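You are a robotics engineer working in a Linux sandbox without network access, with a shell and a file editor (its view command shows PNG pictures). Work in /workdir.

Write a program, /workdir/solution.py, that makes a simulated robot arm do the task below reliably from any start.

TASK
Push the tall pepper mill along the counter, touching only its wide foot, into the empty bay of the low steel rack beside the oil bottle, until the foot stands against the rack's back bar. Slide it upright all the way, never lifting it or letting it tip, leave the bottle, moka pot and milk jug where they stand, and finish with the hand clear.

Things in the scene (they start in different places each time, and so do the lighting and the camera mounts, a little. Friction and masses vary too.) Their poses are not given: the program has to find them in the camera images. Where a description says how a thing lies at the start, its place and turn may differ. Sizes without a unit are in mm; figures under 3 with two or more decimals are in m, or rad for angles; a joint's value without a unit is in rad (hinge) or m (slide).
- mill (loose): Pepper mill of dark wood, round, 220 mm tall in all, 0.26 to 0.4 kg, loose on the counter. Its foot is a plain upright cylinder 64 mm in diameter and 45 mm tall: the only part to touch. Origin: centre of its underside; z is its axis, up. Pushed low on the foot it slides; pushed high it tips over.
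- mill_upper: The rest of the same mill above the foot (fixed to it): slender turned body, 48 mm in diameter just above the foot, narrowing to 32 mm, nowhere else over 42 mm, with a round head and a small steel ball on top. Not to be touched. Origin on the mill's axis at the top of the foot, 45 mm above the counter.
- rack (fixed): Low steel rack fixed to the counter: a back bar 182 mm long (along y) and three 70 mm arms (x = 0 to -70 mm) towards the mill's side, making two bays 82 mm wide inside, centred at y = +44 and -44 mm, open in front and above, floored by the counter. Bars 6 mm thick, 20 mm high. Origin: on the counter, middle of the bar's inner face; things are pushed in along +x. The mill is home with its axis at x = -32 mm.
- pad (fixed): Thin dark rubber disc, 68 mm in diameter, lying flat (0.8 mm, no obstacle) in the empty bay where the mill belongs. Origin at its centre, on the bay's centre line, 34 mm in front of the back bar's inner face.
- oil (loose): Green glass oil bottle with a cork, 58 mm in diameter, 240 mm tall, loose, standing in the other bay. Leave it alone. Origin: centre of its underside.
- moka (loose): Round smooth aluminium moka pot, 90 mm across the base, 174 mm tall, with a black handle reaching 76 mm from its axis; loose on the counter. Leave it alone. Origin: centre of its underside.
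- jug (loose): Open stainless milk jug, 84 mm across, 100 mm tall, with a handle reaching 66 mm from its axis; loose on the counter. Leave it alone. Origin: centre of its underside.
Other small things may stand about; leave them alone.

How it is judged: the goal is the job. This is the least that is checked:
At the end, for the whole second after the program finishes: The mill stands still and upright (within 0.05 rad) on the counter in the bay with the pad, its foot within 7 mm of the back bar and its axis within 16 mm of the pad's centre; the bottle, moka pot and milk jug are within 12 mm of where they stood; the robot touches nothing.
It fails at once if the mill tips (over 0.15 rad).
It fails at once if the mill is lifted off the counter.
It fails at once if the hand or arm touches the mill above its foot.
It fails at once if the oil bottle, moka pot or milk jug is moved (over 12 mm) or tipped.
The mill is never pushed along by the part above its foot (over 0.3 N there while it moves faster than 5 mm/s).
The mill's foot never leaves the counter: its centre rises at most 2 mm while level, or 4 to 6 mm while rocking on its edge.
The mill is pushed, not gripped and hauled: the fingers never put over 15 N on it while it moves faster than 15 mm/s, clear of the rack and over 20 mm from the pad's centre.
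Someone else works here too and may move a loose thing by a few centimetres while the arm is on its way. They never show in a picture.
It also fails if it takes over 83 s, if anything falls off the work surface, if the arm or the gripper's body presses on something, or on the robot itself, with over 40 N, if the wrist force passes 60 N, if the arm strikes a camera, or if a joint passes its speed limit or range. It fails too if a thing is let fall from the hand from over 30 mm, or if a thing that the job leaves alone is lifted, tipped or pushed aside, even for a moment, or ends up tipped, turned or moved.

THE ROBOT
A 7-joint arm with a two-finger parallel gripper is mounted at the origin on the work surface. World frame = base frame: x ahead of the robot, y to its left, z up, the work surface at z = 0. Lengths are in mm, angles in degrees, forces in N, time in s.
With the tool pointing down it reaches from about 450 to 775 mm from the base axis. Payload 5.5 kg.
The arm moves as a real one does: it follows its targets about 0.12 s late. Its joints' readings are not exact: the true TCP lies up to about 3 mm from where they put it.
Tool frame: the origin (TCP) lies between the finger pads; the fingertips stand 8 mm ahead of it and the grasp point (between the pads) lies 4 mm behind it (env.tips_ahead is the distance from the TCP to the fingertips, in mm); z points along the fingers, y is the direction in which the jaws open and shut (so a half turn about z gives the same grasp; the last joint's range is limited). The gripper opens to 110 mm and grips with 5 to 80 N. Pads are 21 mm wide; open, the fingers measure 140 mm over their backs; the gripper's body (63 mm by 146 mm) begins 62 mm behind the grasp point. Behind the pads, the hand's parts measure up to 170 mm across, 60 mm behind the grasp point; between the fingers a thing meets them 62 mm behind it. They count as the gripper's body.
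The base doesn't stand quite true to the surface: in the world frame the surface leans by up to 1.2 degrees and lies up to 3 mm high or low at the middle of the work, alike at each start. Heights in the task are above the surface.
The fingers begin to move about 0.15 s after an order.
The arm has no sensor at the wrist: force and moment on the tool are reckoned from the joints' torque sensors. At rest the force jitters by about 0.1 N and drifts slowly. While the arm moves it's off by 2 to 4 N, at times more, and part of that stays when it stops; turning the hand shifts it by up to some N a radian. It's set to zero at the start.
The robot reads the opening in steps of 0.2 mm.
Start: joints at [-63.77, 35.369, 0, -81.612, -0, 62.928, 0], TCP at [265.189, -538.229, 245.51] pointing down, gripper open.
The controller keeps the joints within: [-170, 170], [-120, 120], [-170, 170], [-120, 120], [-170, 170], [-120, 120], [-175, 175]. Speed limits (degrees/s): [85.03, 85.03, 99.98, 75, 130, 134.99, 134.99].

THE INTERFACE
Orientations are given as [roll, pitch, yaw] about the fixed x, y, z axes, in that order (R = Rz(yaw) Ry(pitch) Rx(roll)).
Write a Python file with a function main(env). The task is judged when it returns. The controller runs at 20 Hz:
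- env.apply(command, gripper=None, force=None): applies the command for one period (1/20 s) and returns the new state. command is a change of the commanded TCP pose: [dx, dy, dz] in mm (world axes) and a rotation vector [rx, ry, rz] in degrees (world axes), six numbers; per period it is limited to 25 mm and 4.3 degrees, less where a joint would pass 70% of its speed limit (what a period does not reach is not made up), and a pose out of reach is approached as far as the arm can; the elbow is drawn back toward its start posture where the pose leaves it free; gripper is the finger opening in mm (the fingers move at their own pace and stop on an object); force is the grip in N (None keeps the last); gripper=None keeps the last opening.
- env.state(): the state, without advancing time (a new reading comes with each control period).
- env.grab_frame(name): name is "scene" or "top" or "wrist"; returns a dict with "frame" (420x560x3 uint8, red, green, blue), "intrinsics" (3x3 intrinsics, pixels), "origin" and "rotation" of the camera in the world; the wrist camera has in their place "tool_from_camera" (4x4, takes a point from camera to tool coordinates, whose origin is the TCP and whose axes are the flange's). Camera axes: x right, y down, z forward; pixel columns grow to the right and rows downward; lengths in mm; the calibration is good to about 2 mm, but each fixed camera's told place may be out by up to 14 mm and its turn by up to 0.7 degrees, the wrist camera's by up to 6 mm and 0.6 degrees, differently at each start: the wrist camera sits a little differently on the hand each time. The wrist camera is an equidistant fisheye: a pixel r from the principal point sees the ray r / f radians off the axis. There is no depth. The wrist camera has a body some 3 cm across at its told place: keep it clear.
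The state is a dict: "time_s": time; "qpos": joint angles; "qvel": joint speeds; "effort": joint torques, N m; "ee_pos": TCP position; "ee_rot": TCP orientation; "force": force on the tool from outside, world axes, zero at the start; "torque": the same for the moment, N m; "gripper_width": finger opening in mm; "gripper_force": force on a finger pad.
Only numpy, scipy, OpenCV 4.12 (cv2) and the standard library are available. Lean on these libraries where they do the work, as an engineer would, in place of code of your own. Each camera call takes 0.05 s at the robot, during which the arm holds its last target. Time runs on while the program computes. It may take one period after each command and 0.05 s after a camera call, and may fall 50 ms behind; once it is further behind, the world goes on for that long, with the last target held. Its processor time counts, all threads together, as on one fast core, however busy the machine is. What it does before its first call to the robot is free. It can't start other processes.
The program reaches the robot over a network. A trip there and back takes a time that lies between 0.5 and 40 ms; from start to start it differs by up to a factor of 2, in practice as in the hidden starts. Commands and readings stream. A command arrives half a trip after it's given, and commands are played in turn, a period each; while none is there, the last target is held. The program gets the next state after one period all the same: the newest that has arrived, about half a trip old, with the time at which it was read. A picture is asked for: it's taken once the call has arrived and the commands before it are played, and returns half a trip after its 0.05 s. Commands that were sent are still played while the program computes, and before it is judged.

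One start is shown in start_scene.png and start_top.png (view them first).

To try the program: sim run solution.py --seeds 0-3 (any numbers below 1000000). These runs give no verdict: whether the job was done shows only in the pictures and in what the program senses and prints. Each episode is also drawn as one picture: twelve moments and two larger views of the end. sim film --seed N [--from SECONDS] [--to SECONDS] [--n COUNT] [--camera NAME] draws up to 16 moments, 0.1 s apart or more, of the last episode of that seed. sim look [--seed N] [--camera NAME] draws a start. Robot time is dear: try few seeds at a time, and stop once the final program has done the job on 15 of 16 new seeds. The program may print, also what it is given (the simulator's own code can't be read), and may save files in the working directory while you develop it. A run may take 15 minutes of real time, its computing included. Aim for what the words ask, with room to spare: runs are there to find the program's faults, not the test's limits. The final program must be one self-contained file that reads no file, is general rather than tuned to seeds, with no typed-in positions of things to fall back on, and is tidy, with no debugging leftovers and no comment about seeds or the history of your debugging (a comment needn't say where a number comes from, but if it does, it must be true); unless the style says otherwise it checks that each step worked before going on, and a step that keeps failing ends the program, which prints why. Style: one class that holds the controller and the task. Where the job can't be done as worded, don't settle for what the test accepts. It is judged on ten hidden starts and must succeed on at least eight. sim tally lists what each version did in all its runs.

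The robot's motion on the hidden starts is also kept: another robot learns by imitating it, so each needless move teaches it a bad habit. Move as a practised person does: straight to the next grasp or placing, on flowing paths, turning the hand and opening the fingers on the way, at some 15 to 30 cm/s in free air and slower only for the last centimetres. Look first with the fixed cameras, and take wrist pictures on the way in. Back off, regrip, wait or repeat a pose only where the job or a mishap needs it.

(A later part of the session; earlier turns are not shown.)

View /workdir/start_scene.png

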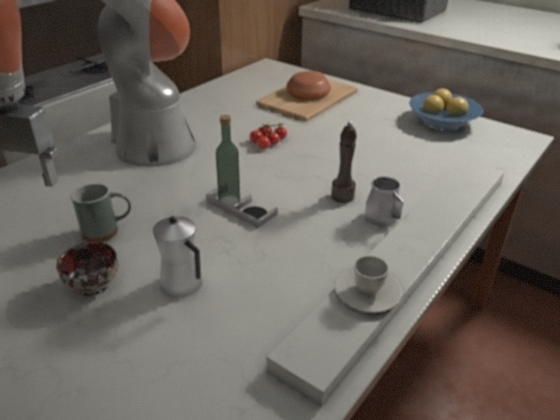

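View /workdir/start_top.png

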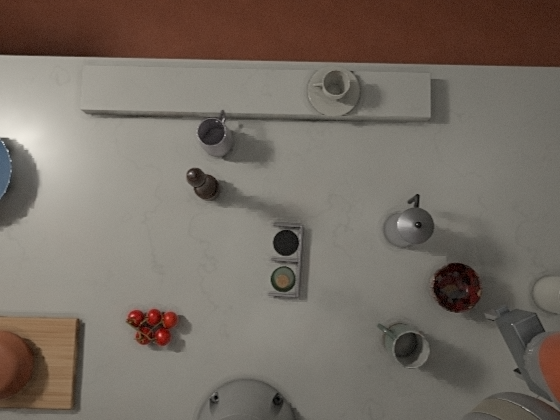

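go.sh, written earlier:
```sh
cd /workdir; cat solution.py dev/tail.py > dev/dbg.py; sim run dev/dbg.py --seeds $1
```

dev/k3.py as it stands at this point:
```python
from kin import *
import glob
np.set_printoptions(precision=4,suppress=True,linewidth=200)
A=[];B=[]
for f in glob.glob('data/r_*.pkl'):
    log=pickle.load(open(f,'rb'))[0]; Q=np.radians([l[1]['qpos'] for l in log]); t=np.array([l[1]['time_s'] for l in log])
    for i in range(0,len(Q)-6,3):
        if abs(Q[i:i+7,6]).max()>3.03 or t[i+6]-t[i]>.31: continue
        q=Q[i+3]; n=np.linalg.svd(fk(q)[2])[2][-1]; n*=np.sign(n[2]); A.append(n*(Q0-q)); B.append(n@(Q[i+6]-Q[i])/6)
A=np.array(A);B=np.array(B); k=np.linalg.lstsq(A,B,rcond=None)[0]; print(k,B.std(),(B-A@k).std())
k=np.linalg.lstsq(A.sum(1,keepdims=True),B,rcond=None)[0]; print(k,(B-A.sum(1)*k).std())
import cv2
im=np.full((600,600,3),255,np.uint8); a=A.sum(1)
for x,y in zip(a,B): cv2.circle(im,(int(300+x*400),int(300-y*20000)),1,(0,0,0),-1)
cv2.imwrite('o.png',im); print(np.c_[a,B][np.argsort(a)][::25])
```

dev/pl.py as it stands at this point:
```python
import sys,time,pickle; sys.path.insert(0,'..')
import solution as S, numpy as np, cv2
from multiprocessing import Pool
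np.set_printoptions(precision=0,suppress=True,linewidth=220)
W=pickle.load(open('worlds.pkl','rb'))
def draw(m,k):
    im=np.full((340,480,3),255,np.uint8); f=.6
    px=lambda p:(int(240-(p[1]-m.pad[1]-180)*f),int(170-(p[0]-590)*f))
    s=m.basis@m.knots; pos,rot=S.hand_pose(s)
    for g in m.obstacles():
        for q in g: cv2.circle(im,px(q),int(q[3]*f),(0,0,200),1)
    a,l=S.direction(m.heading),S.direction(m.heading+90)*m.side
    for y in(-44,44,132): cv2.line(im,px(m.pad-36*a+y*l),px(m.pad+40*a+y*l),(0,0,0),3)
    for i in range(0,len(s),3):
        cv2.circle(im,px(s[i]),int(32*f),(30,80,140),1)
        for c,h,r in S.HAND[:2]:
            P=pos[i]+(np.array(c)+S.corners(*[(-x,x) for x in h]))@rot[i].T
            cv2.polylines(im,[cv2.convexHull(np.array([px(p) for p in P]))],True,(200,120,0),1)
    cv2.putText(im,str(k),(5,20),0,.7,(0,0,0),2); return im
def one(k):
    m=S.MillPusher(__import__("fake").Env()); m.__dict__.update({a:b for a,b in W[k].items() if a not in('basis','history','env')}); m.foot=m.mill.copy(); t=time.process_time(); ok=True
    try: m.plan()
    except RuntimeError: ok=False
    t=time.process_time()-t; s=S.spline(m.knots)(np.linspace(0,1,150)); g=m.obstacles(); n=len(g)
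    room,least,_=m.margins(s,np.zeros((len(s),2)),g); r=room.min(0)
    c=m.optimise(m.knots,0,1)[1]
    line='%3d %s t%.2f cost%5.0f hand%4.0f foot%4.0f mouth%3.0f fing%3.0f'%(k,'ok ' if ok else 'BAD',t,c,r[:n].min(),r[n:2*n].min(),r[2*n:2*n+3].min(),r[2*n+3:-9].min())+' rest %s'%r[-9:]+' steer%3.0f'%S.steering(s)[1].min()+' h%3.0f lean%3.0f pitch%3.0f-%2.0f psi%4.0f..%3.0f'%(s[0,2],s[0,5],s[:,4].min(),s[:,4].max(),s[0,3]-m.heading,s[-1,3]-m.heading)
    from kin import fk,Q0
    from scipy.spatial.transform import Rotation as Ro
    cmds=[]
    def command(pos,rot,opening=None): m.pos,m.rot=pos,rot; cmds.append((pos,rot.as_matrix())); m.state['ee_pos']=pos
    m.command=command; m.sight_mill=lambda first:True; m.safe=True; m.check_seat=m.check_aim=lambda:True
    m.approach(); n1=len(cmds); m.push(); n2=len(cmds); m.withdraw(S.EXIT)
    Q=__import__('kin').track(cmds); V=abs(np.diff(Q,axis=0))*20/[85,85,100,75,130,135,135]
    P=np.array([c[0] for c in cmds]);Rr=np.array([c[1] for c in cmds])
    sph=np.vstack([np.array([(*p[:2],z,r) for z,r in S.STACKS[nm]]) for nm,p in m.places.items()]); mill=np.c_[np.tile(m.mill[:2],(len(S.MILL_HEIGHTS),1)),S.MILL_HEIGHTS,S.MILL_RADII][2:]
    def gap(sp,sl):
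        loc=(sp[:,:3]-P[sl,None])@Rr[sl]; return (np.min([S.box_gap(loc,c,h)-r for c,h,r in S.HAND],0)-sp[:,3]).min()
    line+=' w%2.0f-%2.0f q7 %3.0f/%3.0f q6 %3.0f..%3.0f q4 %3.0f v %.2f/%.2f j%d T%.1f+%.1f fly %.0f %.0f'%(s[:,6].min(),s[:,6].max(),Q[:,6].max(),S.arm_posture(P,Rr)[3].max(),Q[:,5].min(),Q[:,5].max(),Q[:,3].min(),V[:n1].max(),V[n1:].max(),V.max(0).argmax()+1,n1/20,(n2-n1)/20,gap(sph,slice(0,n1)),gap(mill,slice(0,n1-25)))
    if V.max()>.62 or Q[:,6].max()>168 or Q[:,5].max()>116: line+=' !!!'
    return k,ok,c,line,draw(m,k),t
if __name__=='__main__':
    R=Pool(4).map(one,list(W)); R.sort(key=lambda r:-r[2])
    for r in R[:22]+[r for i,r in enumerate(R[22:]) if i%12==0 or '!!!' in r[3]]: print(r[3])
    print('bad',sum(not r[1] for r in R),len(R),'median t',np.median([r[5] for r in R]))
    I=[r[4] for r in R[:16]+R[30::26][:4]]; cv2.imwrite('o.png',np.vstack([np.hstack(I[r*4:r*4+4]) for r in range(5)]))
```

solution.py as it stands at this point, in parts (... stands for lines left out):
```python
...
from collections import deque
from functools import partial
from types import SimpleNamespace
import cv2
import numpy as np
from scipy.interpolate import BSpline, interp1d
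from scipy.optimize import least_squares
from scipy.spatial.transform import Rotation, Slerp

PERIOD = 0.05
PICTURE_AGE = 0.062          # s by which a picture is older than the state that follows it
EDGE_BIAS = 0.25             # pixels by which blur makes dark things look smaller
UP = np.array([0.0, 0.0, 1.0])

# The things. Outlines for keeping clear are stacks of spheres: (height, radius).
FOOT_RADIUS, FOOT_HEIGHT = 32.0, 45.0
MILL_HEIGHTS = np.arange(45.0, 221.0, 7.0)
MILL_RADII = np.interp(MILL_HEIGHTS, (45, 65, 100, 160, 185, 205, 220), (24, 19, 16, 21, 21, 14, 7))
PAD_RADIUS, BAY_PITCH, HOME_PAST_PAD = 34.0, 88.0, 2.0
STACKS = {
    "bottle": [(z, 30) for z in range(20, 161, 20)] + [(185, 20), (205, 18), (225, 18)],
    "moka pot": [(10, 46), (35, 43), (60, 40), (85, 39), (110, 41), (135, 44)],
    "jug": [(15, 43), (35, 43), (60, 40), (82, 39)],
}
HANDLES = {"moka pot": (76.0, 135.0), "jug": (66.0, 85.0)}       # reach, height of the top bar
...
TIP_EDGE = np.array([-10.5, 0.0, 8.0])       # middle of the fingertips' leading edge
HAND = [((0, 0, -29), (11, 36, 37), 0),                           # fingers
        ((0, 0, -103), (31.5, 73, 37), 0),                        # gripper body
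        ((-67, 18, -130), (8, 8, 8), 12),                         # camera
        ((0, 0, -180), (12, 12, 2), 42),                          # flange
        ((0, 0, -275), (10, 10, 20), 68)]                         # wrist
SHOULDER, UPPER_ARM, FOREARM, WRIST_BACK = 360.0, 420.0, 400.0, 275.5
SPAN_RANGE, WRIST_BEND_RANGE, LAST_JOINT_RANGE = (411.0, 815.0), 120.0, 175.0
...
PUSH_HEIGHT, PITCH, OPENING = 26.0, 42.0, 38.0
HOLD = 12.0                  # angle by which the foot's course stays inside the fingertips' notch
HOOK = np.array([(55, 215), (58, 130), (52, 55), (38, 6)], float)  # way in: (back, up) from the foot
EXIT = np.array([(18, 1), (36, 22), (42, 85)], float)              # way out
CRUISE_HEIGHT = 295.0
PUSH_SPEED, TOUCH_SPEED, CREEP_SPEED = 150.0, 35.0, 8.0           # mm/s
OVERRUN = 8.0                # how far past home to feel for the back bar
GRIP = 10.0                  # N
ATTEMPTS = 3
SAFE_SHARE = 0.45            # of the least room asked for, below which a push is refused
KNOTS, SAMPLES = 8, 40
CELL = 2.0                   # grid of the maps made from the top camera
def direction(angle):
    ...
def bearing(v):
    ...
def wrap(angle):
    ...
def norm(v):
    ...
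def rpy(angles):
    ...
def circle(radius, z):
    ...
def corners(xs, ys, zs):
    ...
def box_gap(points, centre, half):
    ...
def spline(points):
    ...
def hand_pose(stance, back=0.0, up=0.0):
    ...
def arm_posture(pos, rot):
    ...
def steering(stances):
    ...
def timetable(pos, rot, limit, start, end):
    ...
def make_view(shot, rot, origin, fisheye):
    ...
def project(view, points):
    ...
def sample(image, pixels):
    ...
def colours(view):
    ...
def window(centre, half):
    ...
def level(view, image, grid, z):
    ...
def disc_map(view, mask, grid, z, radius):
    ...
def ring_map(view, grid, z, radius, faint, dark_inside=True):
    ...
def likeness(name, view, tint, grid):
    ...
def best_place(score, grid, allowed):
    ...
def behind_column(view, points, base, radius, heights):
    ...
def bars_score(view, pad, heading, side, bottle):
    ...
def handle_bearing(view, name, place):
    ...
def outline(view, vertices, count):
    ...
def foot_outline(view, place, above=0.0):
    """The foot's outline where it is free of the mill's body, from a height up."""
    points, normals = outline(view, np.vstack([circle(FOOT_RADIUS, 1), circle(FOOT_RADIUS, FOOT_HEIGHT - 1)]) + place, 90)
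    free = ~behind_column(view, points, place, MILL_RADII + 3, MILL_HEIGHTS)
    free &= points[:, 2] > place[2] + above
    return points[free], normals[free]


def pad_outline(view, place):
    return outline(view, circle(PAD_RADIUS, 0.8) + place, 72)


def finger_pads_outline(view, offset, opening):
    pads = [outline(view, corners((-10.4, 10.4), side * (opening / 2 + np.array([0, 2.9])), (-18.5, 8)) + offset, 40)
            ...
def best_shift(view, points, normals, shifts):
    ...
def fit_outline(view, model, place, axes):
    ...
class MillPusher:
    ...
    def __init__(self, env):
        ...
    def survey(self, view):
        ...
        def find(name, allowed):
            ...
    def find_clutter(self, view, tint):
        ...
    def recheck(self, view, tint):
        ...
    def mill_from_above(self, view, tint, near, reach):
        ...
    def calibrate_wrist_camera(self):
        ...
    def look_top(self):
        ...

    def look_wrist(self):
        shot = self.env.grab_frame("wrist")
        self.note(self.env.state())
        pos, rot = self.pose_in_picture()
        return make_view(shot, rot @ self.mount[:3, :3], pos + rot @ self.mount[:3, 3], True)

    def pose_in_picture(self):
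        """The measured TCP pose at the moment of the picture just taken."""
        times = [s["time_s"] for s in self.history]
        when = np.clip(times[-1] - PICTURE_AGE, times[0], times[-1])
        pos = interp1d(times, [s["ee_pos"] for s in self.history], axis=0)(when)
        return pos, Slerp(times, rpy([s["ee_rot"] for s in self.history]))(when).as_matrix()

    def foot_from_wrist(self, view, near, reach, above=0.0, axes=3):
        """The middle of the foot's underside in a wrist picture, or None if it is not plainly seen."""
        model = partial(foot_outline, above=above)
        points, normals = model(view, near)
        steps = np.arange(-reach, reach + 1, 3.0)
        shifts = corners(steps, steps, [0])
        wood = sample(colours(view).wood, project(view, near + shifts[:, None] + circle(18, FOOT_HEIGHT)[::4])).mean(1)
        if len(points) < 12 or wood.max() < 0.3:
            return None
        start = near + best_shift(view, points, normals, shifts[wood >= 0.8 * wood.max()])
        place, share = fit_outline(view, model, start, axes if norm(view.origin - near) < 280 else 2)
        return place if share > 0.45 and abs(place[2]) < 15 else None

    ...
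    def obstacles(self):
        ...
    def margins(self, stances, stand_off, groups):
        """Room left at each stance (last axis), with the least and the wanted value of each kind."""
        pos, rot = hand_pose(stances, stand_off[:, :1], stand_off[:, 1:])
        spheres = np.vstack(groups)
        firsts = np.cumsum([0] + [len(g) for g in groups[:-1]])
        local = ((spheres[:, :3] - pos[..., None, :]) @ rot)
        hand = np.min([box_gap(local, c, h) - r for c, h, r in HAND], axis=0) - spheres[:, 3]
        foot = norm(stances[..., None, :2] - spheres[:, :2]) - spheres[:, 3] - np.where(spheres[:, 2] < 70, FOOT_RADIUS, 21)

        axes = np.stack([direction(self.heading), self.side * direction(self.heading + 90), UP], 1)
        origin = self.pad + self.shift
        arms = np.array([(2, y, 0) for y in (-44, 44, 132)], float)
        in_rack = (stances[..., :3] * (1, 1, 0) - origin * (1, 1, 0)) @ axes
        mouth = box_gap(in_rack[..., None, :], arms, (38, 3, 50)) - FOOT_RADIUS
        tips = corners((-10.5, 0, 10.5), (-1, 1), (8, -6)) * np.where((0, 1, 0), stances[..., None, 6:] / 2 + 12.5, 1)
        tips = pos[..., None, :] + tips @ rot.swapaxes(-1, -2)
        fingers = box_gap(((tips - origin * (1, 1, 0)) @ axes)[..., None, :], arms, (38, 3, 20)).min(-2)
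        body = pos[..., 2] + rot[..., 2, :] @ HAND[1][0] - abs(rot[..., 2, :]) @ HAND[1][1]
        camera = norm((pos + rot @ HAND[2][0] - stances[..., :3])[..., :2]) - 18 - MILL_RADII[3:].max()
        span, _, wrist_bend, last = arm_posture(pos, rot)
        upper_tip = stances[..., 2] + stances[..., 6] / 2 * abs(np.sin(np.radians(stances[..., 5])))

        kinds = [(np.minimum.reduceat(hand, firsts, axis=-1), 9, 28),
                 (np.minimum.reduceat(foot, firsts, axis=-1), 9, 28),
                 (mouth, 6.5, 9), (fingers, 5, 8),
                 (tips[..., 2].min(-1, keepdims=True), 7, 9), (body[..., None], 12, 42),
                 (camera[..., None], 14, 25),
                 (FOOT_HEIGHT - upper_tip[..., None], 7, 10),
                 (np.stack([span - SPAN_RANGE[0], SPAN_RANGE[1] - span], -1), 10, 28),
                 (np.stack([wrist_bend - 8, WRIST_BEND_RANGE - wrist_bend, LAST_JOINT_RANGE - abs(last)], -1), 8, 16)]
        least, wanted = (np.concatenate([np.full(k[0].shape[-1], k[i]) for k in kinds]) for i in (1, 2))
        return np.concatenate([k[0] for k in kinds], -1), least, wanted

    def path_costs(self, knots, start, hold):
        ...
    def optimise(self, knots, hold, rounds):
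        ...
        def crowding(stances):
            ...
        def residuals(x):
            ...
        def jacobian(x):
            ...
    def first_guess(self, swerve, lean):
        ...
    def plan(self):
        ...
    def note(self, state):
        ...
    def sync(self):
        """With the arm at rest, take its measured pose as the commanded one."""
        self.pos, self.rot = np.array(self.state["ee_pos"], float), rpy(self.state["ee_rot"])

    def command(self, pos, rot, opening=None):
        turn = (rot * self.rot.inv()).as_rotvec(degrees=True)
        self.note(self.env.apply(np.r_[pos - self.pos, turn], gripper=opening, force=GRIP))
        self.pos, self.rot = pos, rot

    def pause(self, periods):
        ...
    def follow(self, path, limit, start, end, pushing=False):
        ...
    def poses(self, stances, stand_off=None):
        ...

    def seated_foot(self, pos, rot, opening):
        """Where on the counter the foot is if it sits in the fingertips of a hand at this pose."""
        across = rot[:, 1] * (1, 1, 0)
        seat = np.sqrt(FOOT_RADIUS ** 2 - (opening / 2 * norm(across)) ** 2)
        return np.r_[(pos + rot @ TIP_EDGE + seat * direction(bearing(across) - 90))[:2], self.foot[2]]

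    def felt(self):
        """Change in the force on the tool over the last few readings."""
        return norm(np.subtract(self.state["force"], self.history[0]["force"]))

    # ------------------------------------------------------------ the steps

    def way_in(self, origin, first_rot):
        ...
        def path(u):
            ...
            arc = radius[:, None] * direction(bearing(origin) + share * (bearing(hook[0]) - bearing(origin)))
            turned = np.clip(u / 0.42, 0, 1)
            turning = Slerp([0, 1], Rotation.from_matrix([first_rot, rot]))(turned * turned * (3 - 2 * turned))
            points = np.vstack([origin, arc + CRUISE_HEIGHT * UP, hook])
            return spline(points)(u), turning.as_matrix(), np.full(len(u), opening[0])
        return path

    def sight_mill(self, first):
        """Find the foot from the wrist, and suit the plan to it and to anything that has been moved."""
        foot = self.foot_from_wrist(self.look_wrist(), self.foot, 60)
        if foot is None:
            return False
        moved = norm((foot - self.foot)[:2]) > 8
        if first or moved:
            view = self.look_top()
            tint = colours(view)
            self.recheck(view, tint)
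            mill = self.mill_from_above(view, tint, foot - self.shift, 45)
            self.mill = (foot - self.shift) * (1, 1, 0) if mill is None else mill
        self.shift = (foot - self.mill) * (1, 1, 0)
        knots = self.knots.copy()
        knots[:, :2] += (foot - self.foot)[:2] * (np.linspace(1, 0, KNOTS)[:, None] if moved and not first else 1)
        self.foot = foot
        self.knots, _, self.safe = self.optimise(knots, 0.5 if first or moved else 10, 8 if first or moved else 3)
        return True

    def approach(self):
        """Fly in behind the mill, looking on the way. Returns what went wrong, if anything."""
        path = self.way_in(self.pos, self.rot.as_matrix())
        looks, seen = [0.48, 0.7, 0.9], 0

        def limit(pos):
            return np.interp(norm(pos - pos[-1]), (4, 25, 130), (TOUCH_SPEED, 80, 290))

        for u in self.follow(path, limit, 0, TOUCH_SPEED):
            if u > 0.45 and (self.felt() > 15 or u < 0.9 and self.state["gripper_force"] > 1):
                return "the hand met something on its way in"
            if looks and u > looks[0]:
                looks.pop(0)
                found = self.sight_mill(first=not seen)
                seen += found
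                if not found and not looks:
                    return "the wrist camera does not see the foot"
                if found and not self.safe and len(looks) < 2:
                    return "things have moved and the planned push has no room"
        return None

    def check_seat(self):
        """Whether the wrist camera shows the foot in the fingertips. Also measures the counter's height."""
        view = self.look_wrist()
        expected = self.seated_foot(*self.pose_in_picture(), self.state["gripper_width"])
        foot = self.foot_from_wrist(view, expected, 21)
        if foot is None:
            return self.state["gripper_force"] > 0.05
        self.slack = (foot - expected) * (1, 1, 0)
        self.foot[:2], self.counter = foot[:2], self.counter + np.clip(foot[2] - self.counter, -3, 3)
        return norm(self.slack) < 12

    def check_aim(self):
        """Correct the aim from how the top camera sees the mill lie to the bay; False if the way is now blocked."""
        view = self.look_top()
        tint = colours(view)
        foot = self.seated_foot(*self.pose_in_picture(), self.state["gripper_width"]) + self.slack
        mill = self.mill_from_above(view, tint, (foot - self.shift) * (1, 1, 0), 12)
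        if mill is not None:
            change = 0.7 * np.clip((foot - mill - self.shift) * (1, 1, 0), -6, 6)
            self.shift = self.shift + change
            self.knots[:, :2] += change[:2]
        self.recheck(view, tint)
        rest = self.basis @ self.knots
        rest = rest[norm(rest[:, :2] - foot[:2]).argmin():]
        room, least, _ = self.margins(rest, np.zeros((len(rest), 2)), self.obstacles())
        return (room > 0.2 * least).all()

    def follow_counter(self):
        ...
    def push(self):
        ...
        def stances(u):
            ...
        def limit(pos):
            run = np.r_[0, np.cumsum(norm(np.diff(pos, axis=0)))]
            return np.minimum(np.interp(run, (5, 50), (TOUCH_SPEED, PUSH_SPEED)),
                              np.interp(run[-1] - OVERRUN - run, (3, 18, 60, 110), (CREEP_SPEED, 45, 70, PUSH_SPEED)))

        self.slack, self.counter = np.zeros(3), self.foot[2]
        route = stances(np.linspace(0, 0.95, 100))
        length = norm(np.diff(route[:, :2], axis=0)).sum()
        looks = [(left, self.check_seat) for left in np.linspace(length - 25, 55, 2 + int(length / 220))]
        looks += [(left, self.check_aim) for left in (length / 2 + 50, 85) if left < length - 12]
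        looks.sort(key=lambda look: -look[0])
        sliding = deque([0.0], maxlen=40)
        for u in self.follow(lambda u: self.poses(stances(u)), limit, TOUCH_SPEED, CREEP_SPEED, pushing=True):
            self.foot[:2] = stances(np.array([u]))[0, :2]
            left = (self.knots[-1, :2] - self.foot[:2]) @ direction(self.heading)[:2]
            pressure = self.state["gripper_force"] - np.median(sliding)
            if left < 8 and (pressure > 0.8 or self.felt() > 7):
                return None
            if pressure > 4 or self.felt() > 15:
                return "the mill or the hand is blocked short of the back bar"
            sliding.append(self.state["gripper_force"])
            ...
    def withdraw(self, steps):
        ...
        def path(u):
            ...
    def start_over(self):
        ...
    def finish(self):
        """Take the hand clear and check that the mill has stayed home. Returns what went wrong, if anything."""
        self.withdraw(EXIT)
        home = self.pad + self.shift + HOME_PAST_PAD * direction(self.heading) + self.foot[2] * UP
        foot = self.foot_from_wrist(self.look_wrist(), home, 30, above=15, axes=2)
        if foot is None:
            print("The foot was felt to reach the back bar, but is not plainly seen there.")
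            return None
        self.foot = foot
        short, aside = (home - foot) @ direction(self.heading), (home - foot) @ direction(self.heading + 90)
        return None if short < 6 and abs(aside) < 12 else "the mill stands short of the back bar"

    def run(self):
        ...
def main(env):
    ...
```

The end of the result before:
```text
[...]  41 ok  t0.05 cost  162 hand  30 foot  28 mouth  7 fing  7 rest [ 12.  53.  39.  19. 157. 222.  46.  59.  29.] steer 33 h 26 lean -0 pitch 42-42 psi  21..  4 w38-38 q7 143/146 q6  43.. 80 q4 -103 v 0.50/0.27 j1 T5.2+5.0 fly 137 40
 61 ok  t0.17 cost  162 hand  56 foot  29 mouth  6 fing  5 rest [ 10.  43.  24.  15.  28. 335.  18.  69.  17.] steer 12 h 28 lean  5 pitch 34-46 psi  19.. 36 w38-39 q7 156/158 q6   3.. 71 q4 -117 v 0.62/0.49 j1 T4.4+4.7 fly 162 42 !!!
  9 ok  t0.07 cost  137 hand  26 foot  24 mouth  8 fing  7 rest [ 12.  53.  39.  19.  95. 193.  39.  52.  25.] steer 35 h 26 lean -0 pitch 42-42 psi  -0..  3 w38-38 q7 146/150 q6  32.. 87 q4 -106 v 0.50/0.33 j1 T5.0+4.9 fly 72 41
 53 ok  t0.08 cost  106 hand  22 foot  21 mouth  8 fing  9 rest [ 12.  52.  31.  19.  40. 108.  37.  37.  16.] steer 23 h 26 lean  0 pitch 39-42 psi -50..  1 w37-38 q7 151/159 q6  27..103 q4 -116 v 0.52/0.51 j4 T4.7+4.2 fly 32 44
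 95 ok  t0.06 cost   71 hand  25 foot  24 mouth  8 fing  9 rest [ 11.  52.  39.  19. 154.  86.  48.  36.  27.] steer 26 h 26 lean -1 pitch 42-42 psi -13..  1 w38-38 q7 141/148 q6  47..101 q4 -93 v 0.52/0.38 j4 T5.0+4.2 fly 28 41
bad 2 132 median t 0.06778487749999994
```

```bash
cd /workdir; python3 - <<'E'
s=open('solution.py').read()
def rep(a,b):
    global s
    assert s.count(a)==1,a
    s=s.replace(a,b)
rep('''        fingers = box_gap(((tips - origin * (1, 1, 0)) @ axes)[..., None, :], arms, (38, 3, 20)).min(-2)
''','''        beside_bay = np.array([(2, -88, 0), (2, 88, 0)])
        fingers = box_gap(((tips - origin) @ axes)[..., None, :], beside_bay, (38, 47, 20)).min(-2)
''')
rep("(stances[..., :3] * (1, 1, 0) - origin * (1, 1, 0)) @ axes","(stances[..., :3] * (1, 1, 0) - origin) @ axes")
rep('''def pad_outline(''','''def mill_silhouette(view, place):
    """Points that are seen on the whole mill, and points seen just beside it."""
    heights, radii = np.r_[0, 22, 44, MILL_HEIGHTS], np.r_[[FOOT_RADIUS] * 3, MILL_RADII]
    rings = list(zip(radii, heights))[::2]
    on = np.vstack([circle(0.6 * r, z)[::12] for r, z in rings]) + place
    beside = np.vstack([circle(r + 8, z)[::3] for r, z in rings]) + place
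    beside = beside[~behind_column(view, beside, place, radii + 5, heights)]
    return [p[((q := project(view, p)) > 0).all(1) & (q < view.gray.shape[::-1]).all(1)] for p in (on, beside)]


def pad_outline(''')
a=s.index("        points, normals = model(view, near)"); b=s.index("        place, share = fit_outline(view, model, start")
s=s[:a]+'''        parts, wood = mill_silhouette(view, near), colours(view).wood
        if min(map(len, parts)) < 8:
            return None
        steps, fine = np.arange(-reach, reach + 1, 5.0), np.arange(-8, 9, 2.0)
        shifts = corners(steps, steps, [0])
        on, beside = (sample(wood, project(view, part + shifts[:, None])).mean(1) for part in parts)
        start = near + shifts[(on - beside).argmax()]
        if (on - beside).max() < 0.3:
            return None
        start += best_shift(view, *model(view, start), corners(fine, fine, [0]))
'''+s[b:]
a=s.index("    def sight_mill("); b=s.index("    def approach(")
s=s[:a]+'''    def sight_mill(self):
        """Look for the mill and suit the plan to it, and to anything that has been moved.

        Returns whether the wrist camera saw the foot."""
        foot = self.foot_from_wrist(self.look_wrist(), self.foot, 55)
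        settled = self.sighted and foot is not None and norm((foot - self.foot)[:2]) < 8
        before = self.mill
        if not settled:
            view = self.look_top()
            tint = colours(view)
            self.recheck(view, tint)
            mill = self.mill_from_above(view, tint, self.mill, 70)
            if mill is not None:
                self.mill = mill
            elif foot is not None:
                self.mill = (foot - self.shift) * (1, 1, 0)
        self.sighted = foot is not None and norm((foot - self.mill)[:2]) < 35
        if not self.sighted:
            foot = self.mill + self.shift + self.foot[2] * UP
        self.shift = (foot - self.mill) * (1, 1, 0)
        moved = self.mill - before
        knots = self.knots.copy()
        knots[:, :2] += (foot - self.foot - moved + np.linspace(1, 0, KNOTS)[:, None] * moved)[:, :2]
        self.foot = foot
        self.knots, _, self.safe = self.optimise(knots, 10 if settled else 0.7, 3 if settled else 8)
        return self.sighted

'''+s[b:]
a=s.index("        looks, seen ="); b=s.index("    def check_seat")
s=s[:a]+'''        looks, self.sighted = [0.5, 0.7, 0.9], False

        def limit(pos):
            return np.interp(norm(pos - pos[-1]), (4, 25, 130), (TOUCH_SPEED, 80, 290))

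        for u in self.follow(path, limit, 0, TOUCH_SPEED):
            if u > 0.45 and (self.felt() > 15 or u < 0.9 and self.state["gripper_force"] > 1):
                return "the hand met something on its way in"
            if u > 0.8 and self.off_track():
                return "the arm does not follow its path"
            if looks and u > looks[0]:
                looks.pop(0)
                if not self.sight_mill() and not looks:
                    return "the wrist camera does not see the foot"
                if not self.safe:
                    return "things have moved and the planned push has no room"
        return None

'''+s[b:]
rep('''            sliding.append(self''','''            if self.off_track():
                return "the arm does not follow its path"
            sliding.append(self''')
rep('''rpy(self.state["ee_rot"])

''','''rpy(self.state["ee_rot"])
        self.trail = deque([self.pos], maxlen=8)

''')
rep('''        self.pos, self.rot = pos, rot
''','''        self.pos, self.rot = pos, rot
        self.trail.append(pos)
''')
rep('''    def felt(self):''','''    def off_track(self):
        """Whether the TCP is away from the places it was lately sent through, as at a joint's limit."""
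        trail = np.array(self.trail)
        return norm(np.linspace(trail[:-1], trail[1:], 8) - self.state["ee_pos"]).min() > 3.5

    def felt(self):''')
rep("self.foot_from_wrist(view, expected, 21)","self.foot_from_wrist(view, expected, 25, above=20)")
open('solution.py','w').write(s)
E
cd dev; sed -i 's/m.sight_mill=lambda first:True/m.sight_mill=lambda:True; m.off_track=lambda:False/' pl.py
cat > rp.py <<'E'
import sys,glob,pickle,time; sys.path.insert(0,'..')
import solution as S, numpy as np, fake
np.set_printoptions(precision=1,suppress=True,linewidth=200)
fo=S.fit_outline; last=[0]
def f2(*a): r=fo(*a); last[0]=r[1]; return r
S.fit_outline=f2
rng=np.random.default_rng(0)
for f in sorted(glob.glob('data/r_*.pkl')):
    log,pics,d=pickle.load(open(f,'rb')); m=S.MillPusher(fake.Env()); m.__dict__.update(d); print(f)
    for n,shot,st,i in pics[2:]:
        if n!='wrist': continue
        ph=log[i-1][2]; H=[l[1] for l in log[i-4:i]]+[st]; m.history=H
        def V():
            pos,rot=m.pose_in_picture(); return S.make_view(shot,rot@m.mount[:3,:3],pos+rot@m.mount[:3,3],True),pos,rot
        v,pos,rot=V()
        if ph=='push':
            e=m.seated_foot(pos,rot,st['gripper_width']); e[2]=-2; o=[]
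            for ab in(0,10,20,30):
                p=m.foot_from_wrist(v,e,25,above=ab); o.append('%s %.2f'%(None if p is None else p-e*[1,1,0],last[0]))
            print('  seat',e[:2],' | '.join(o))
        elif ph=='finish':
            h=m.pad+m.shift+2*S.direction(m.heading); h[2]=m.foot[2]; o=[]
            for ab,ax in((15,2),(25,2),(35,2)):
                p=m.foot_from_wrist(v,h,30,above=ab,axes=ax); o.append('%s %.2f'%(None if p is None else np.array([(p-h)@S.direction(m.heading+a) for a in(0,90)]),last[0]))
            print('  end ',' | '.join(o))
        else:
            j=next((k for k in range(i,len(log)) if log[k][2]!='approach'),len(log)-1); s2=log[min(j+2,len(log)-1)][1]
            g=m.seated_foot(s2['ee_pos'],S.rpy(s2['ee_rot']).as_matrix(),38); g[2]=-2
            if 'r_588_91' in f: g=np.array([582,152,-2.])
            t=time.process_time(); R=[m.foot_from_wrist(v,g+np.r_[rng.uniform(-35,35,2),0],55) for _ in range(8)]; t=(time.process_time()-t)/8
            ok=np.array([r for r in R if r is not None]); vel=(H[-1]['ee_pos']-H[-2]['ee_pos'])/(H[-1]['time_s']-H[-2]['time_s'])
            print('  in z%.0f'%pos[2],len(ok),*((np.median(ok,0),'spread',np.ptp(ok,axis=0)) if len(ok) else ()),'%.2f'%last[0],'vel',vel,'dt %.3f'%(H[-1]['time_s']-H[-2]['time_s']),'%.3f'%t)
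E
python3 rp.py; OMP_NUM_THREADS=1 python3 pl.py | grep -E 'BAD|!!!|bad'
```

```text
data/r_506_151.pkl
  in z229 8 [464.5 237.9  -2. ] spread [0. 0. 0.] 0.82 vel [ -15.4   92.3 -227.1] dt 0.067 0.027
  in z109 8 [463.3 237.4  -2. ] spread [0.1 0.8 1.7] 0.94 vel [   3.   -23.6 -213.1] dt 0.067 0.023
  in z36 8 [462.7 238.8  -0.5] spread [0. 0. 0.] 0.93 vel [  9.9 -67.4 -60.1] dt 0.067 0.021
  seat [465.5 222.3] [-0.6 -0.5 -1.1] 0.72 | [-0.6 -0.4 -1.1] 0.91 | [-0.6 -0.3 -1. ] 0.98 | [-0.6 -0.4 -1.1] 1.00
  seat [489.2  73.7] [-0.6 -0.3 -2.1] 0.73 | [-0.6 -0.3 -2.1] 0.96 | [-0.6 -0.3 -2.1] 0.99 | [-0.6 -0.4 -2.2] 1.00
  seat [507.6 -94. ] [-0.7 -0.3 -2.7] 0.70 | [-0.7 -0.  -2.9] 0.77 | [-0.7 -0.1 -2.9] 0.78 | [-0.8 -0.2 -3. ] 0.80
  end  [-1.   0.1] 0.54 | [-1.   0.1] 0.58 | [-1.   0.2] 0.64
data/r_508_138.pkl
  in z186 8 [541.8 217.6  -2. ] spread [0. 0. 0.] 0.94 vel [  -0.    15.7 -274.9] dt 0.067 0.023
  in z129 8 [541.1 217.3  -2. ] spread [0. 0. 0.] 0.99 vel [ -28.5  -24.2 -230.1] dt 0.067 0.026
  in z76 8 [540.5 217.1  -1.9] spread [0. 0. 0.] 0.93 vel [ -10.6  -35.1 -152.5] dt 0.067 0.021
  in z43 7 [540.3 218.4  -0.4] spread [0.  0.1 0.1] 0.76 vel [ -9.7 -63.  -89.2] dt 0.058 0.024
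  seat [538.6 198.8] None 0.43 | [-0.4 -0.7 -2.1] 0.92 | [-0.4 -0.7 -2.2] 0.97 | [-0.3 -0.7 -2.1] 1.00
  seat [524.5  60.6] [-0.1  0.  -2.8] 0.70 | [-0.3 -0.5 -3. ] 0.92 | [-0.3 -0.5 -3. ] 0.97 | [-0.3 -0.5 -3. ] 1.00
  seat [508.1 -84.1] [-0.3  0.  -4. ] 0.69 | [-0.4 -0.4 -4. ] 0.78 | [-0.4 -0.3 -4. ] 0.81 | [-0.4 -0.3 -4. ] 0.83
  end  [-1.4  0.4] 0.67 | [-1.7  0.5] 0.72 | [-1.1  0.3] 0.76
data/r_587_237.pkl
  in z231 8 [498.8 204.7  -2. ] spread [0. 0. 0.] 0.89 vel [ -29.1   93.3 -216.1] dt 0.067 0.021
  in z114 8 [498.7 203.   -2. ] spread [0. 0. 0.] 0.96 vel [   8.3  -27.5 -217.9] dt 0.058 0.020
  in z38 8 [498.1 203.7  -1.3] spread [0. 0. 0.] 0.72 vel [ 19.4 -65.3 -64.4] dt 0.058 0.018
  seat [504.6 183.8] None 0.41 | [ 0.3 -1.4 -2.6] 0.89 | [ 0.3 -1.3 -2.6] 0.96 | [ 0.3 -1.1 -2.5] 1.00
  seat [542.3  66.4] [ 0.3 -1.9 -3.9] 0.55 | [ 0.2 -1.1 -3.5] 0.89 | [ 0.2 -1.1 -3.4] 0.97 | [ 0.2 -0.9 -3.3] 1.00
  seat [575.8 -58.6] [-0.   0.1 -3.9] 0.62 | [ 0.  -1.1 -4.3] 0.87 | [ 0.  -1.  -4.3] 0.90 | [ 0.  -0.9 -4.3] 1.00
  seat [ 598.3 -183. ] [-0.3 -1.8 -4.9] 0.52 | [-0.3 -0.9 -4.7] 0.84 | [-0.3 -0.9 -4.7] 0.85 | [-0.3 -0.8 -4.6] 0.94
  end  [-0.2  0.9] 0.54 | [-0.3  0.9] 0.55 | [-0.4  0.9] 0.63
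data/r_587_37.pkl
  in z199 8 [678.3 132.9  -2. ] spread [0. 0. 0.] 0.79 vel [   1.2   29.3 -275.5] dt 0.058 0.024
  in z126 8 [677.6 133.7  -2. ] spread [0. 0. 0.] 0.83 vel [  25.6  -60.  -230.1] dt 0.067 0.026
  in z72 8 [677.4 132.7  -3.2] spread [0. 0. 0.] 0.82 vel [  -0.4  -44.  -157. ] dt 0.067 0.022
  in z40 8 [677.3 133.4  -1.8] spread [0. 0. 0.] 0.77 vel [ -5.2 -65.  -79.7] dt 0.058 0.021
  seat [667.9 115.4] [ 0.3 -0.3 -2.8] 0.65 | [ 0.2 -0.9 -3. ] 0.90 | [ 0.2 -0.9 -3. ] 0.94 | [ 0.2 -0.8 -2.9] 0.97
  seat [594.2  -2.5] [ 0.   0.2 -3.6] 0.55 | [-0.1 -0.4 -4. ] 0.65 | [-0.1 -0.4 -4. ] 0.69 | [-0.1 -0.3 -3.9] 0.69
  end  [ 0.4 -1.3] 0.61 | [-0.2 -1.3] 0.55 | [ 0.5 -1.4] 0.60
data/r_588_91.pkl
  in z229 6 [587.2 164.5  -2. ] spread [0. 0. 0.] 0.98 vel [   6.1   91.8 -228.5] dt 0.067 0.024
  in z116 8 [587.2 166.   -0.2] spread [0. 0. 0.] 0.77 vel [ -78.7  -79.6 -222.9] dt 0.067 0.023
  in z229 8 [583.5 152.   -2. ] spread [0. 0. 0.] 0.87 vel [   0.7   41.  -274.2] dt 0.067 0.024
  in z117 8 [582.3 151.2  -2. ] spread [0.  0.1 0.2] 0.93 vel [  -4.4  -20.5 -225.9] dt 0.067 0.023
  in z35 8 [581.7 152.4  -1.6] spread [0. 0. 0.] 0.57 vel [ -1.6 -69.  -54.8] dt 0.067 0.021
  seat [581.2 135.6] [-0.6 -1.8 -3.1] 0.53 | [-0.5 -1.3 -2.8] 0.79 | [-0.5 -1.3 -2.8] 0.84 | [-0.4 -1.1 -2.8] 0.96
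  seat [579.6  62.9] [-0.5 -1.3 -3.4] 0.59 | [-0.4 -1.2 -3.3] 0.85 | [-0.4 -1.2 -3.3] 0.89 | [-0.4 -1.1 -3.3] 0.93
  seat [581.4 -25.3] [-0.4 -0.8 -3.8] 0.54 | [-0.4 -1.5 -3.7] 0.64 | [-0.4 -1.4 -3.8] 0.66 | [-0.4 -1.3 -3.7] 0.72
  end  [-2.8  1. ] 0.69 | [-2.9  0.8] 0.72 | [-2.7  0.6] 0.73
data/r_621_103.pkl
  in z237 7 [460.1  71.   -2. ] spread [0. 0. 0.] 0.70 vel [ -49.9   91.3 -208.5] dt 0.058 0.024
  in z119 8 [476.7  60.4  -2. ] spread [0. 0. 0.] 0.83 vel [   2.5  -23.5 -220.7] dt 0.058 0.023
  in z39 8 [476.   60.8  -2.8] spread [0. 0. 0.] 0.81 vel [ 37.3 -63.9 -52.3] dt 0.058 0.022
  seat [487.   51.8] [-0.4 -1.2 -3.4] 0.71 | [-0.3 -1.3 -3.4] 0.95 | [-0.3 -1.5 -3.5] 0.99 | [-0.3 -1.3 -3.4] 1.00
  seat [535.6  15.7] [-0.1 -0.9 -3.6] 0.75 | [-0.  -1.  -3.6] 0.95 | [-0.  -1.  -3.6] 0.97 | [-0.  -1.  -3.6] 1.00
  seat [584.3 -28.6] None 0.33 | [-0.5 -0.4 -3.6] 0.97 | [-0.4 -0.5 -3.6] 0.99 | [-0.4 -0.6 -3.7] 1.00
  in z236 8 [593.3 -37.   -2. ] spread [0. 0. 0.] 0.76 vel [ -26.3   38.8 -267.1] dt 0.058 0.023
  in z112 8 [592.4 -38.1  -2. ] spread [0.9 0.7 3.1] 0.70 vel [  11.4  -20.  -212.5] dt 0.058 0.022
  in z39 8 [592.4 -38.4  -4.7] spread [0.  0.  0.1] 0.72 vel [ 37.  -56.5 -59.8] dt 0.058 0.022
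  seat [604.9 -47.5] [ 0.3  0.4 -5.5] 0.71 | [-3.6  2.4  1.9] 0.57 | [-2.1  1.5 -0.7] 0.57 | [-2.   1.3 -0.6] 0.58
  seat [605.8 -48.9] [ 0.1  0.3 -5.2] 0.65 | [-3.2  2.1  1.4] 0.62 | [ 0.2  0.1 -5.2] 0.72 | [-3.2  2.   1.5] 0.63
 79 BAD t0.58 cost 3388 hand  -2 foot  24 mouth -0 fing 16 rest [ 12.  43.  13.   7.  82. 128.   5.  59.   6.] steer 11 h 33 lean-17 pitch 28-38 psi  27.. -5 w30-34 q7 156/169 q6  -8.. 77 q4 -106 v 0.49/0.47 j1 T5.4+6.3 fly 58 41
 69 BAD t0.84 cost 1498 hand   3 foot  25 mouth  3 fing -0 rest [15. 27. 24.  7. 80. 62. 24. 40.  8.] steer  8 h 36 lean -8 pitch 37-60 psi -21.. 28 w22-37 q7 140/167 q6 -10.. 98 q4 -106 v 0.52/0.70 j3 T5.2+5.5 fly 42 43 !!!
bad 2 132 median t 0.05937232299999895
```

```bash
cd /workdir; python3 - <<'E'
s=open('solution.py').read()
def rep(a,b):
    global s
    assert s.count(a)==1,a
    s=s.replace(a,b)
rep("PICTURE_AGE = 0.062          # s by which a picture is older than the state that follows it","WRIST_AGE, TOP_AGE = 0.05, 0.075        # s by which a picture is older than the state that follows it")
rep("def pose_in_picture(self):","def pose_in_picture(self, age):"); rep("times[-1] - PICTURE_AGE","times[-1] - age")
rep("pos, rot = self.pose_in_picture()","pos, rot = self.pose_in_picture(WRIST_AGE)")
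rep("expected = self.seated_foot(*self.pose_in_picture()","expected = self.seated_foot(*self.pose_in_picture(WRIST_AGE)")
rep("foot = self.seated_foot(*self.pose_in_picture()","foot = self.seated_foot(*self.pose_in_picture(TOP_AGE)")
rep("if left < 8 and","if left < 9 and")
rep("short < 6 and","short < 7 and")
open('solution.py','w').write(s)
E
rm dev/data/r_*; sh dev/go.sh 2-3; sh dev/go.sh 10,23,55,68
```

```text
seed 2: ran (12.4 s, 1.02 s of it while the program computed)
  peaks (forces smoothed over 0.04 s; joint_speed as a share of its limit): {'wrist_N': 43.94, 'joint_speed': 0.58}; upsets: ['mill was moved 19 mm at 4.0 s']
  printed:
    plan 0.28s pad [ 621.3 -103.7] hd -99.2 mill [-154.7 -176.1] {'bot': [-5.0, -89.0], 'mok': [-163.0, 71.0], 'jug': [257.0, -34.0]} room 9 [ 30.4 -64.7  36.8  -4.9  37.2] [ 30.4 -79.8  51.8  -5.2  26.2]
     3.80  sight True [459.3  72.5   0. ] shift [-13.2  -4.9] z195 True 0.16s
     4.38  sight True [475.7  61.7   0. ] shift [-14.1  -6.4] z93 True 0.16s
     5.00  sight True [476.2  60.4  -3.4] shift [-13.6  -7.7] z38 True 0.05s
     5.50 approach -> None
     6.01  seat True [-0.5 -1.2] floor -3.4 -3.3 gf 0.27 0.04s
     6.37  aim True [-15.3  -5.4] left [-114.2 -108.5] 0.05s
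     6.62  seat True [-0.3 -1.3] floor -3.3 -3.7 gf 0.17 0.03s
     7.03  aim True [-17.7  -4.4] left [-82.1 -33.6] 0.05s
     7.39  seat True [-0.3 -0.2] floor -3.7 -4.0 gf 0.46 0.03s
     8.34 push -> the mill or the hand is blocked short of the back bar
    Mishap: the mill or the hand is blocked short of the back bar.
    10.50 start_over -> None
    Stopped the hand has no room to push the mill into the bay without touching something
    END rel [-15.6   2. ] gfmax 21.3 q7 159 q6 20..64 q4 -114 drift [-0.  0. -0.]
    tag 621_103
seed 3: ran (12.48 s, 0.33 s of it while the program computed)
  peaks (forces smoothed over 0.04 s; joint_speed as a share of its limit): {'wrist_N': 6.04, 'joint_speed': 0.51}; upsets: ['mill was moved 25 mm at 3.1 s']
  printed:
    plan 0.06s pad [588.4 -91.4] hd -87.9 mill [-224.8   17.8] {'bot': [-5.0, -90.0], 'mok': [313.0, 10.0], 'jug': [-194.0, 141.0]} room 27 [ 26.  -94.5  42.2  -0.9  38. ] [ 26.  -88.9  42.4  -0.9  38. ]
      wrist: foot not seen
     4.12  sight False [585.  155.6   0. ] shift [0. 0.] z191 True 0.12s
     4.69  sight True [585.6 163.7  -3.9] shift [0.5 8. ] z88 True 0.11s
     5.26  sight True [585.2 165.1  -1.7] shift [0.  9.4] z29 True 0.06s
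     5.76 approach -> None
     6.32  seat True [-0.6 -1.3] floor -1.7 -2.7 gf 0.22 0.03s
     6.78  aim True [-4.1  6.5] left [-171.8    5.5] 0.05s
     7.10  seat True [-0.4 -1.4] floor -2.7 -3.3 gf 0.17 0.03s
     7.52  aim True [-4.8  8.1] left [-81.4   0.4] 0.05s
     7.98  seat True [-0.5 -1.7] floor -3.3 -3.6 gf 0.27 0.04s
     9.88 push -> None
    11.05 finish -> None
    The mill stands in its bay, against the back bar.
    END rel [1.8 0.6] gfmax 2.5 q7 136 q6 49..95 q4 -90 drift [-0.1  0.   0.3]
    tag 588_91
seed 2 drawn, picture: /workdir/pics/film_21_2.png
seed 3 drawn, picture: /workdir/pics/film_21_3.png
2 run
seed 10: ran (13.51 s, 0.92 s of it while the program computed)
  peaks (forces smoothed over 0.04 s; joint_speed as a share of its limit): {'wrist_N': 4.87, 'joint_speed': 0.52}
  printed:
    plan 0.76s pad [ 691.9 -170.3] hd -98.1 mill [-254.6 -125.6] {'bot': [-3.0, -93.0], 'mok': [-232.0, -6.0], 'jug': [247.0, -106.0]} room 8 [ 30.  -97.7  36.3 -16.9  37.9] [ 30.  -97.1  29.  -17.6  35. ]
     4.48  sight True [606.4 100.5   0. ] shift [3.1 1. ] z198 True 0.16s
     5.02  sight True [605.5  99.9   0. ] shift [2.3 0.4] z102 True 0.06s
     5.58  sight True [604.8  99.1  -2.6] shift [ 1.6 -0.4] z38 True 0.04s
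     6.12 approach -> None
     6.68  seat True [ 0.2 -0.3] floor -2.6 -2.8 gf 0.20 0.04s
     7.29  aim True [1.2 1.3] left [-156.5  -97.9] 0.04s
     7.55  seat True [0.  0.1] floor -2.8 -3.5 gf 0.20 0.05s
     8.16  aim True [-3.   1.5] left [-77.1 -22.1] 0.05s
     8.57  seat True [0.6 0.3] floor -3.5 -4.4 gf 0.31 0.03s
    10.93 push -> None
      wrist: foot not seen
    The foot was felt to reach the back bar, but is not plainly seen there.
    12.09 finish -> None
    The mill stands in its bay, against the back bar.
    END rel [6.6 0. ] gfmax 3.0 q7 152 q6 -3..76 q4 -102 drift [-0.1  0.1  0.2]
    tag 691_170
seed 23: ran (19.63 s, 1.99 s of it while the program computed)
  peaks (forces smoothed over 0.04 s; joint_speed as a share of its limit): {'wrist_N': 45.2, 'joint_speed': 0.52}; upsets: ['mill was moved 27 mm at 3.9 s']
  printed:
    plan 0.62s pad [622.3 -85.8] hd -99.0 mill [-282.1  -64.1] {'bot': [1.0, -93.0], 'mok': [-149.0, 61.0], 'jug': [300.0, -1.0]} room 7 [  30.8 -102.9   40.4  -13.4   37.7] [ 30.8 -75.8  51.2 -13.6  23.8]
     4.93  sight True [624.1 223.9   0. ] shift [-0.1  4.6] z198 True 0.19s
     5.48  sight True [622.2 230.2  -2.9] shift [-2.1 10.9] z103 True 0.05s
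     6.05  sight True [621.9 229.   -2.1] shift [-2.4  9.7] z36 True 0.06s
     6.60 approach -> None
     7.17  seat True [-0.  -1.1] floor -2.1 -2.5 gf 0.17 0.02s
     7.78  aim True [-0.8 12.5] left [-200.2  -52.8] 0.06s
     8.09  seat True [ 0.2 -1.2] floor -2.5 -3.4 gf 0.19 0.03s
     8.75  aim True [-3.4 11.4] left [-90.7 -20.6] 0.06s
     9.12  seat True [ 0.1 -0.6] floor -3.2 -4.2 gf 0.67 0.05s
    10.02 push -> the mill or the hand is blocked short of the back bar
    Mishap: the mill or the hand is blocked short of the back bar.
    12.18 start_over -> None
    plan 0.98s pad [622.3 -85.8] hd -99.0 mill [-20.6   0.2] {'bot': [1.0, -93.0], 'mok': [-149.0, 61.0], 'jug': [300.0, -1.0]} room 8 [ 31.5 -74.7  39.6 -14.9  32.4] [ 31.6 -76.5  50.4 -15.   23.8]
    13.64  sight True [620.9 -54.1  -3.2] shift [-4.9 11.3] z203 True 0.13s
    14.17  sight True [620.9 -55.7  -3.2] shift [-4.9  9.8] z106 True 0.05s
    14.78  sight True [619.5 -54.1  -4.2] shift [-6.3 11.4] z35 True 0.06s
    15.28 approach -> None
    15.40  seat True [ 3.3 -5. ] floor -4.2 -4.5 gf 3.64 0.03s
    15.45 push -> the mill or the hand is blocked short of the back bar
    Mishap: the mill or the hand is blocked short of the back bar.
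      top: mill not seen
    17.62 start_over -> None
    Stopped the hand has no room to push the mill into the bay without touching something
    END rel [-17.3   0. ] gfmax 19.4 q7 148 q6 22..100 q4 -99 drift [ 0.  0. -0.]
    tag 622_85
seed 55: ran (17.84 s, 0.88 s of it while the program computed)
  peaks (forces smoothed over 0.04 s; joint_speed as a share of its limit): {'wrist_N': 5.07, 'joint_speed': 0.5}; upsets: ['mill was moved 21 mm at 4.0 s']
  printed:
    plan 0.47s pad [452.7 -46.3] hd -96.7 mill [-135.8  114.7] {'bot': [2.0, 82.0], 'mok': [356.0, 142.0], 'jug': [-231.0, 230.0]} room 10 [ 31.2 -90.5  38.4  -3.3  46.1] [ 31.2 -99.3  39.3  -3.1  39.4]
     4.10  sight True [593.7  71.3   0. ] shift [  3.2 -23.4] z202 True 0.14s
     4.70  sight True [601.2  88.6   0. ] shift [10.5 -6.2] z98 True 0.14s
     5.34  sight True [601.   86.2  -3.6] shift [10.2 -8.6] z39 True 0.07s
     5.94 approach -> None
     6.56  seat True [ 0.4 -0.6] floor -3.6 -3.1 gf 0.23 0.04s
     7.03  aim True [11.8 -7. ] left [-100.6   91.5] 0.05s
     7.58  seat True [-0.4 -0.9] floor -3.1 -3.5 gf 0.23 0.03s
     8.00  aim True [13.1 -7. ] left [-72.5  28.4] 0.06s
     8.25 push -> the mill or the hand is blocked short of the back bar
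    Mishap: the mill or the hand is blocked short of the back bar.
    10.42 start_over -> None
    plan 0.06s pad [452.7 -46.3] hd -96.7 mill [-64.7  14.3] {'bot': [2.0, 82.0], 'mok': [356.0, 142.0], 'jug': [-231.0, 230.0]} room 26 [  26.  -130.    42.    -0.1   38. ] [ 26.  -93.3  42.   -0.1  37.7]
    11.36  sight True [490.5  12.1  -3.1] shift [16.  -4.3] z190 True 0.13s
    11.82  sight True [487.2  10.   -5.8] shift [12.7 -6.4] z95 True 0.05s
    12.38  sight True [487.3  10.5  -4.7] shift [12.8 -5.9] z27 True 0.05s
    12.93 approach -> None
    13.40  seat True [-1.6 -1. ] floor -4.7 -4.3 gf 0.20 0.03s
    13.56  seat True [-2.  -1.1] floor -4.4 -4.9 gf 0.20 0.03s
    15.26 push -> None
    16.42 finish -> None
    The mill stands in its bay, against the back bar.
    END rel [ 0.8 -0.3] gfmax 6.9 q7 158 q6 47..100 q4 -100 drift [-0.1  0.   0.3]
    tag 452_46
seed 68: ran (11.57 s, 0.36 s of it while the program computed)
  peaks (forces smoothed over 0.04 s; joint_speed as a share of its limit): {'wrist_N': 5.1, 'joint_speed': 0.57}; upsets: ['mill was moved 26 mm at 3.4 s']
  printed:
    plan 0.12s pad [608.  -43.3] hd -86.4 mill [-104.  -123.7] {'bot': [1.0, -94.0], 'mok': [343.0, -96.0], 'jug': [-134.0, 147.0]} room 28 [ 26.  -50.9  34.8   7.4  43.4] [ 26.  -82.4  39.    7.3  37.6]
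     3.54  sight True [465.4  72.    0. ] shift [-20.   -5.3] z199 True 0.13s
     4.07  sight True [465.8  70.3  -5.3] shift [-19.5  -7.1] z101 True 0.05s
     4.62  sight True [465.4  70.5  -2. ] shift [-19.9  -6.9] z31 True 0.05s
     5.17 approach -> None
     5.78  seat True [-0.5 -0.4] floor -2.0 -2.4 gf 0.34 0.04s
     6.00  aim True [-20.8  -6.8] left [-102.6  -69.9] 0.06s
      top: mill not seen
     6.52  aim True [-20.8  -6.8] left [-70.9 -19.9] 0.06s
     6.93  seat True [-0.4 -0.3] floor -2.4 -2.9 gf 0.34 0.03s
     8.98 push -> None
    10.15 finish -> None
    The mill stands in its bay, against the back bar.
    END rel [ 2.3 -0. ] gfmax 2.5 q7 143 q6 26..64 q4 -116 drift [-0.1  0.   0.2]
    tag 608_43
seed 10 drawn, picture: /workdir/pics/film_25_10.png
seed 23 drawn, picture: /workdir/pics/film_25_23.png
seed 55 drawn, picture: /workdir/pics/film_25_55.png
seed 68 drawn, picture: /workdir/pics/film_25_68.png
4 run
```

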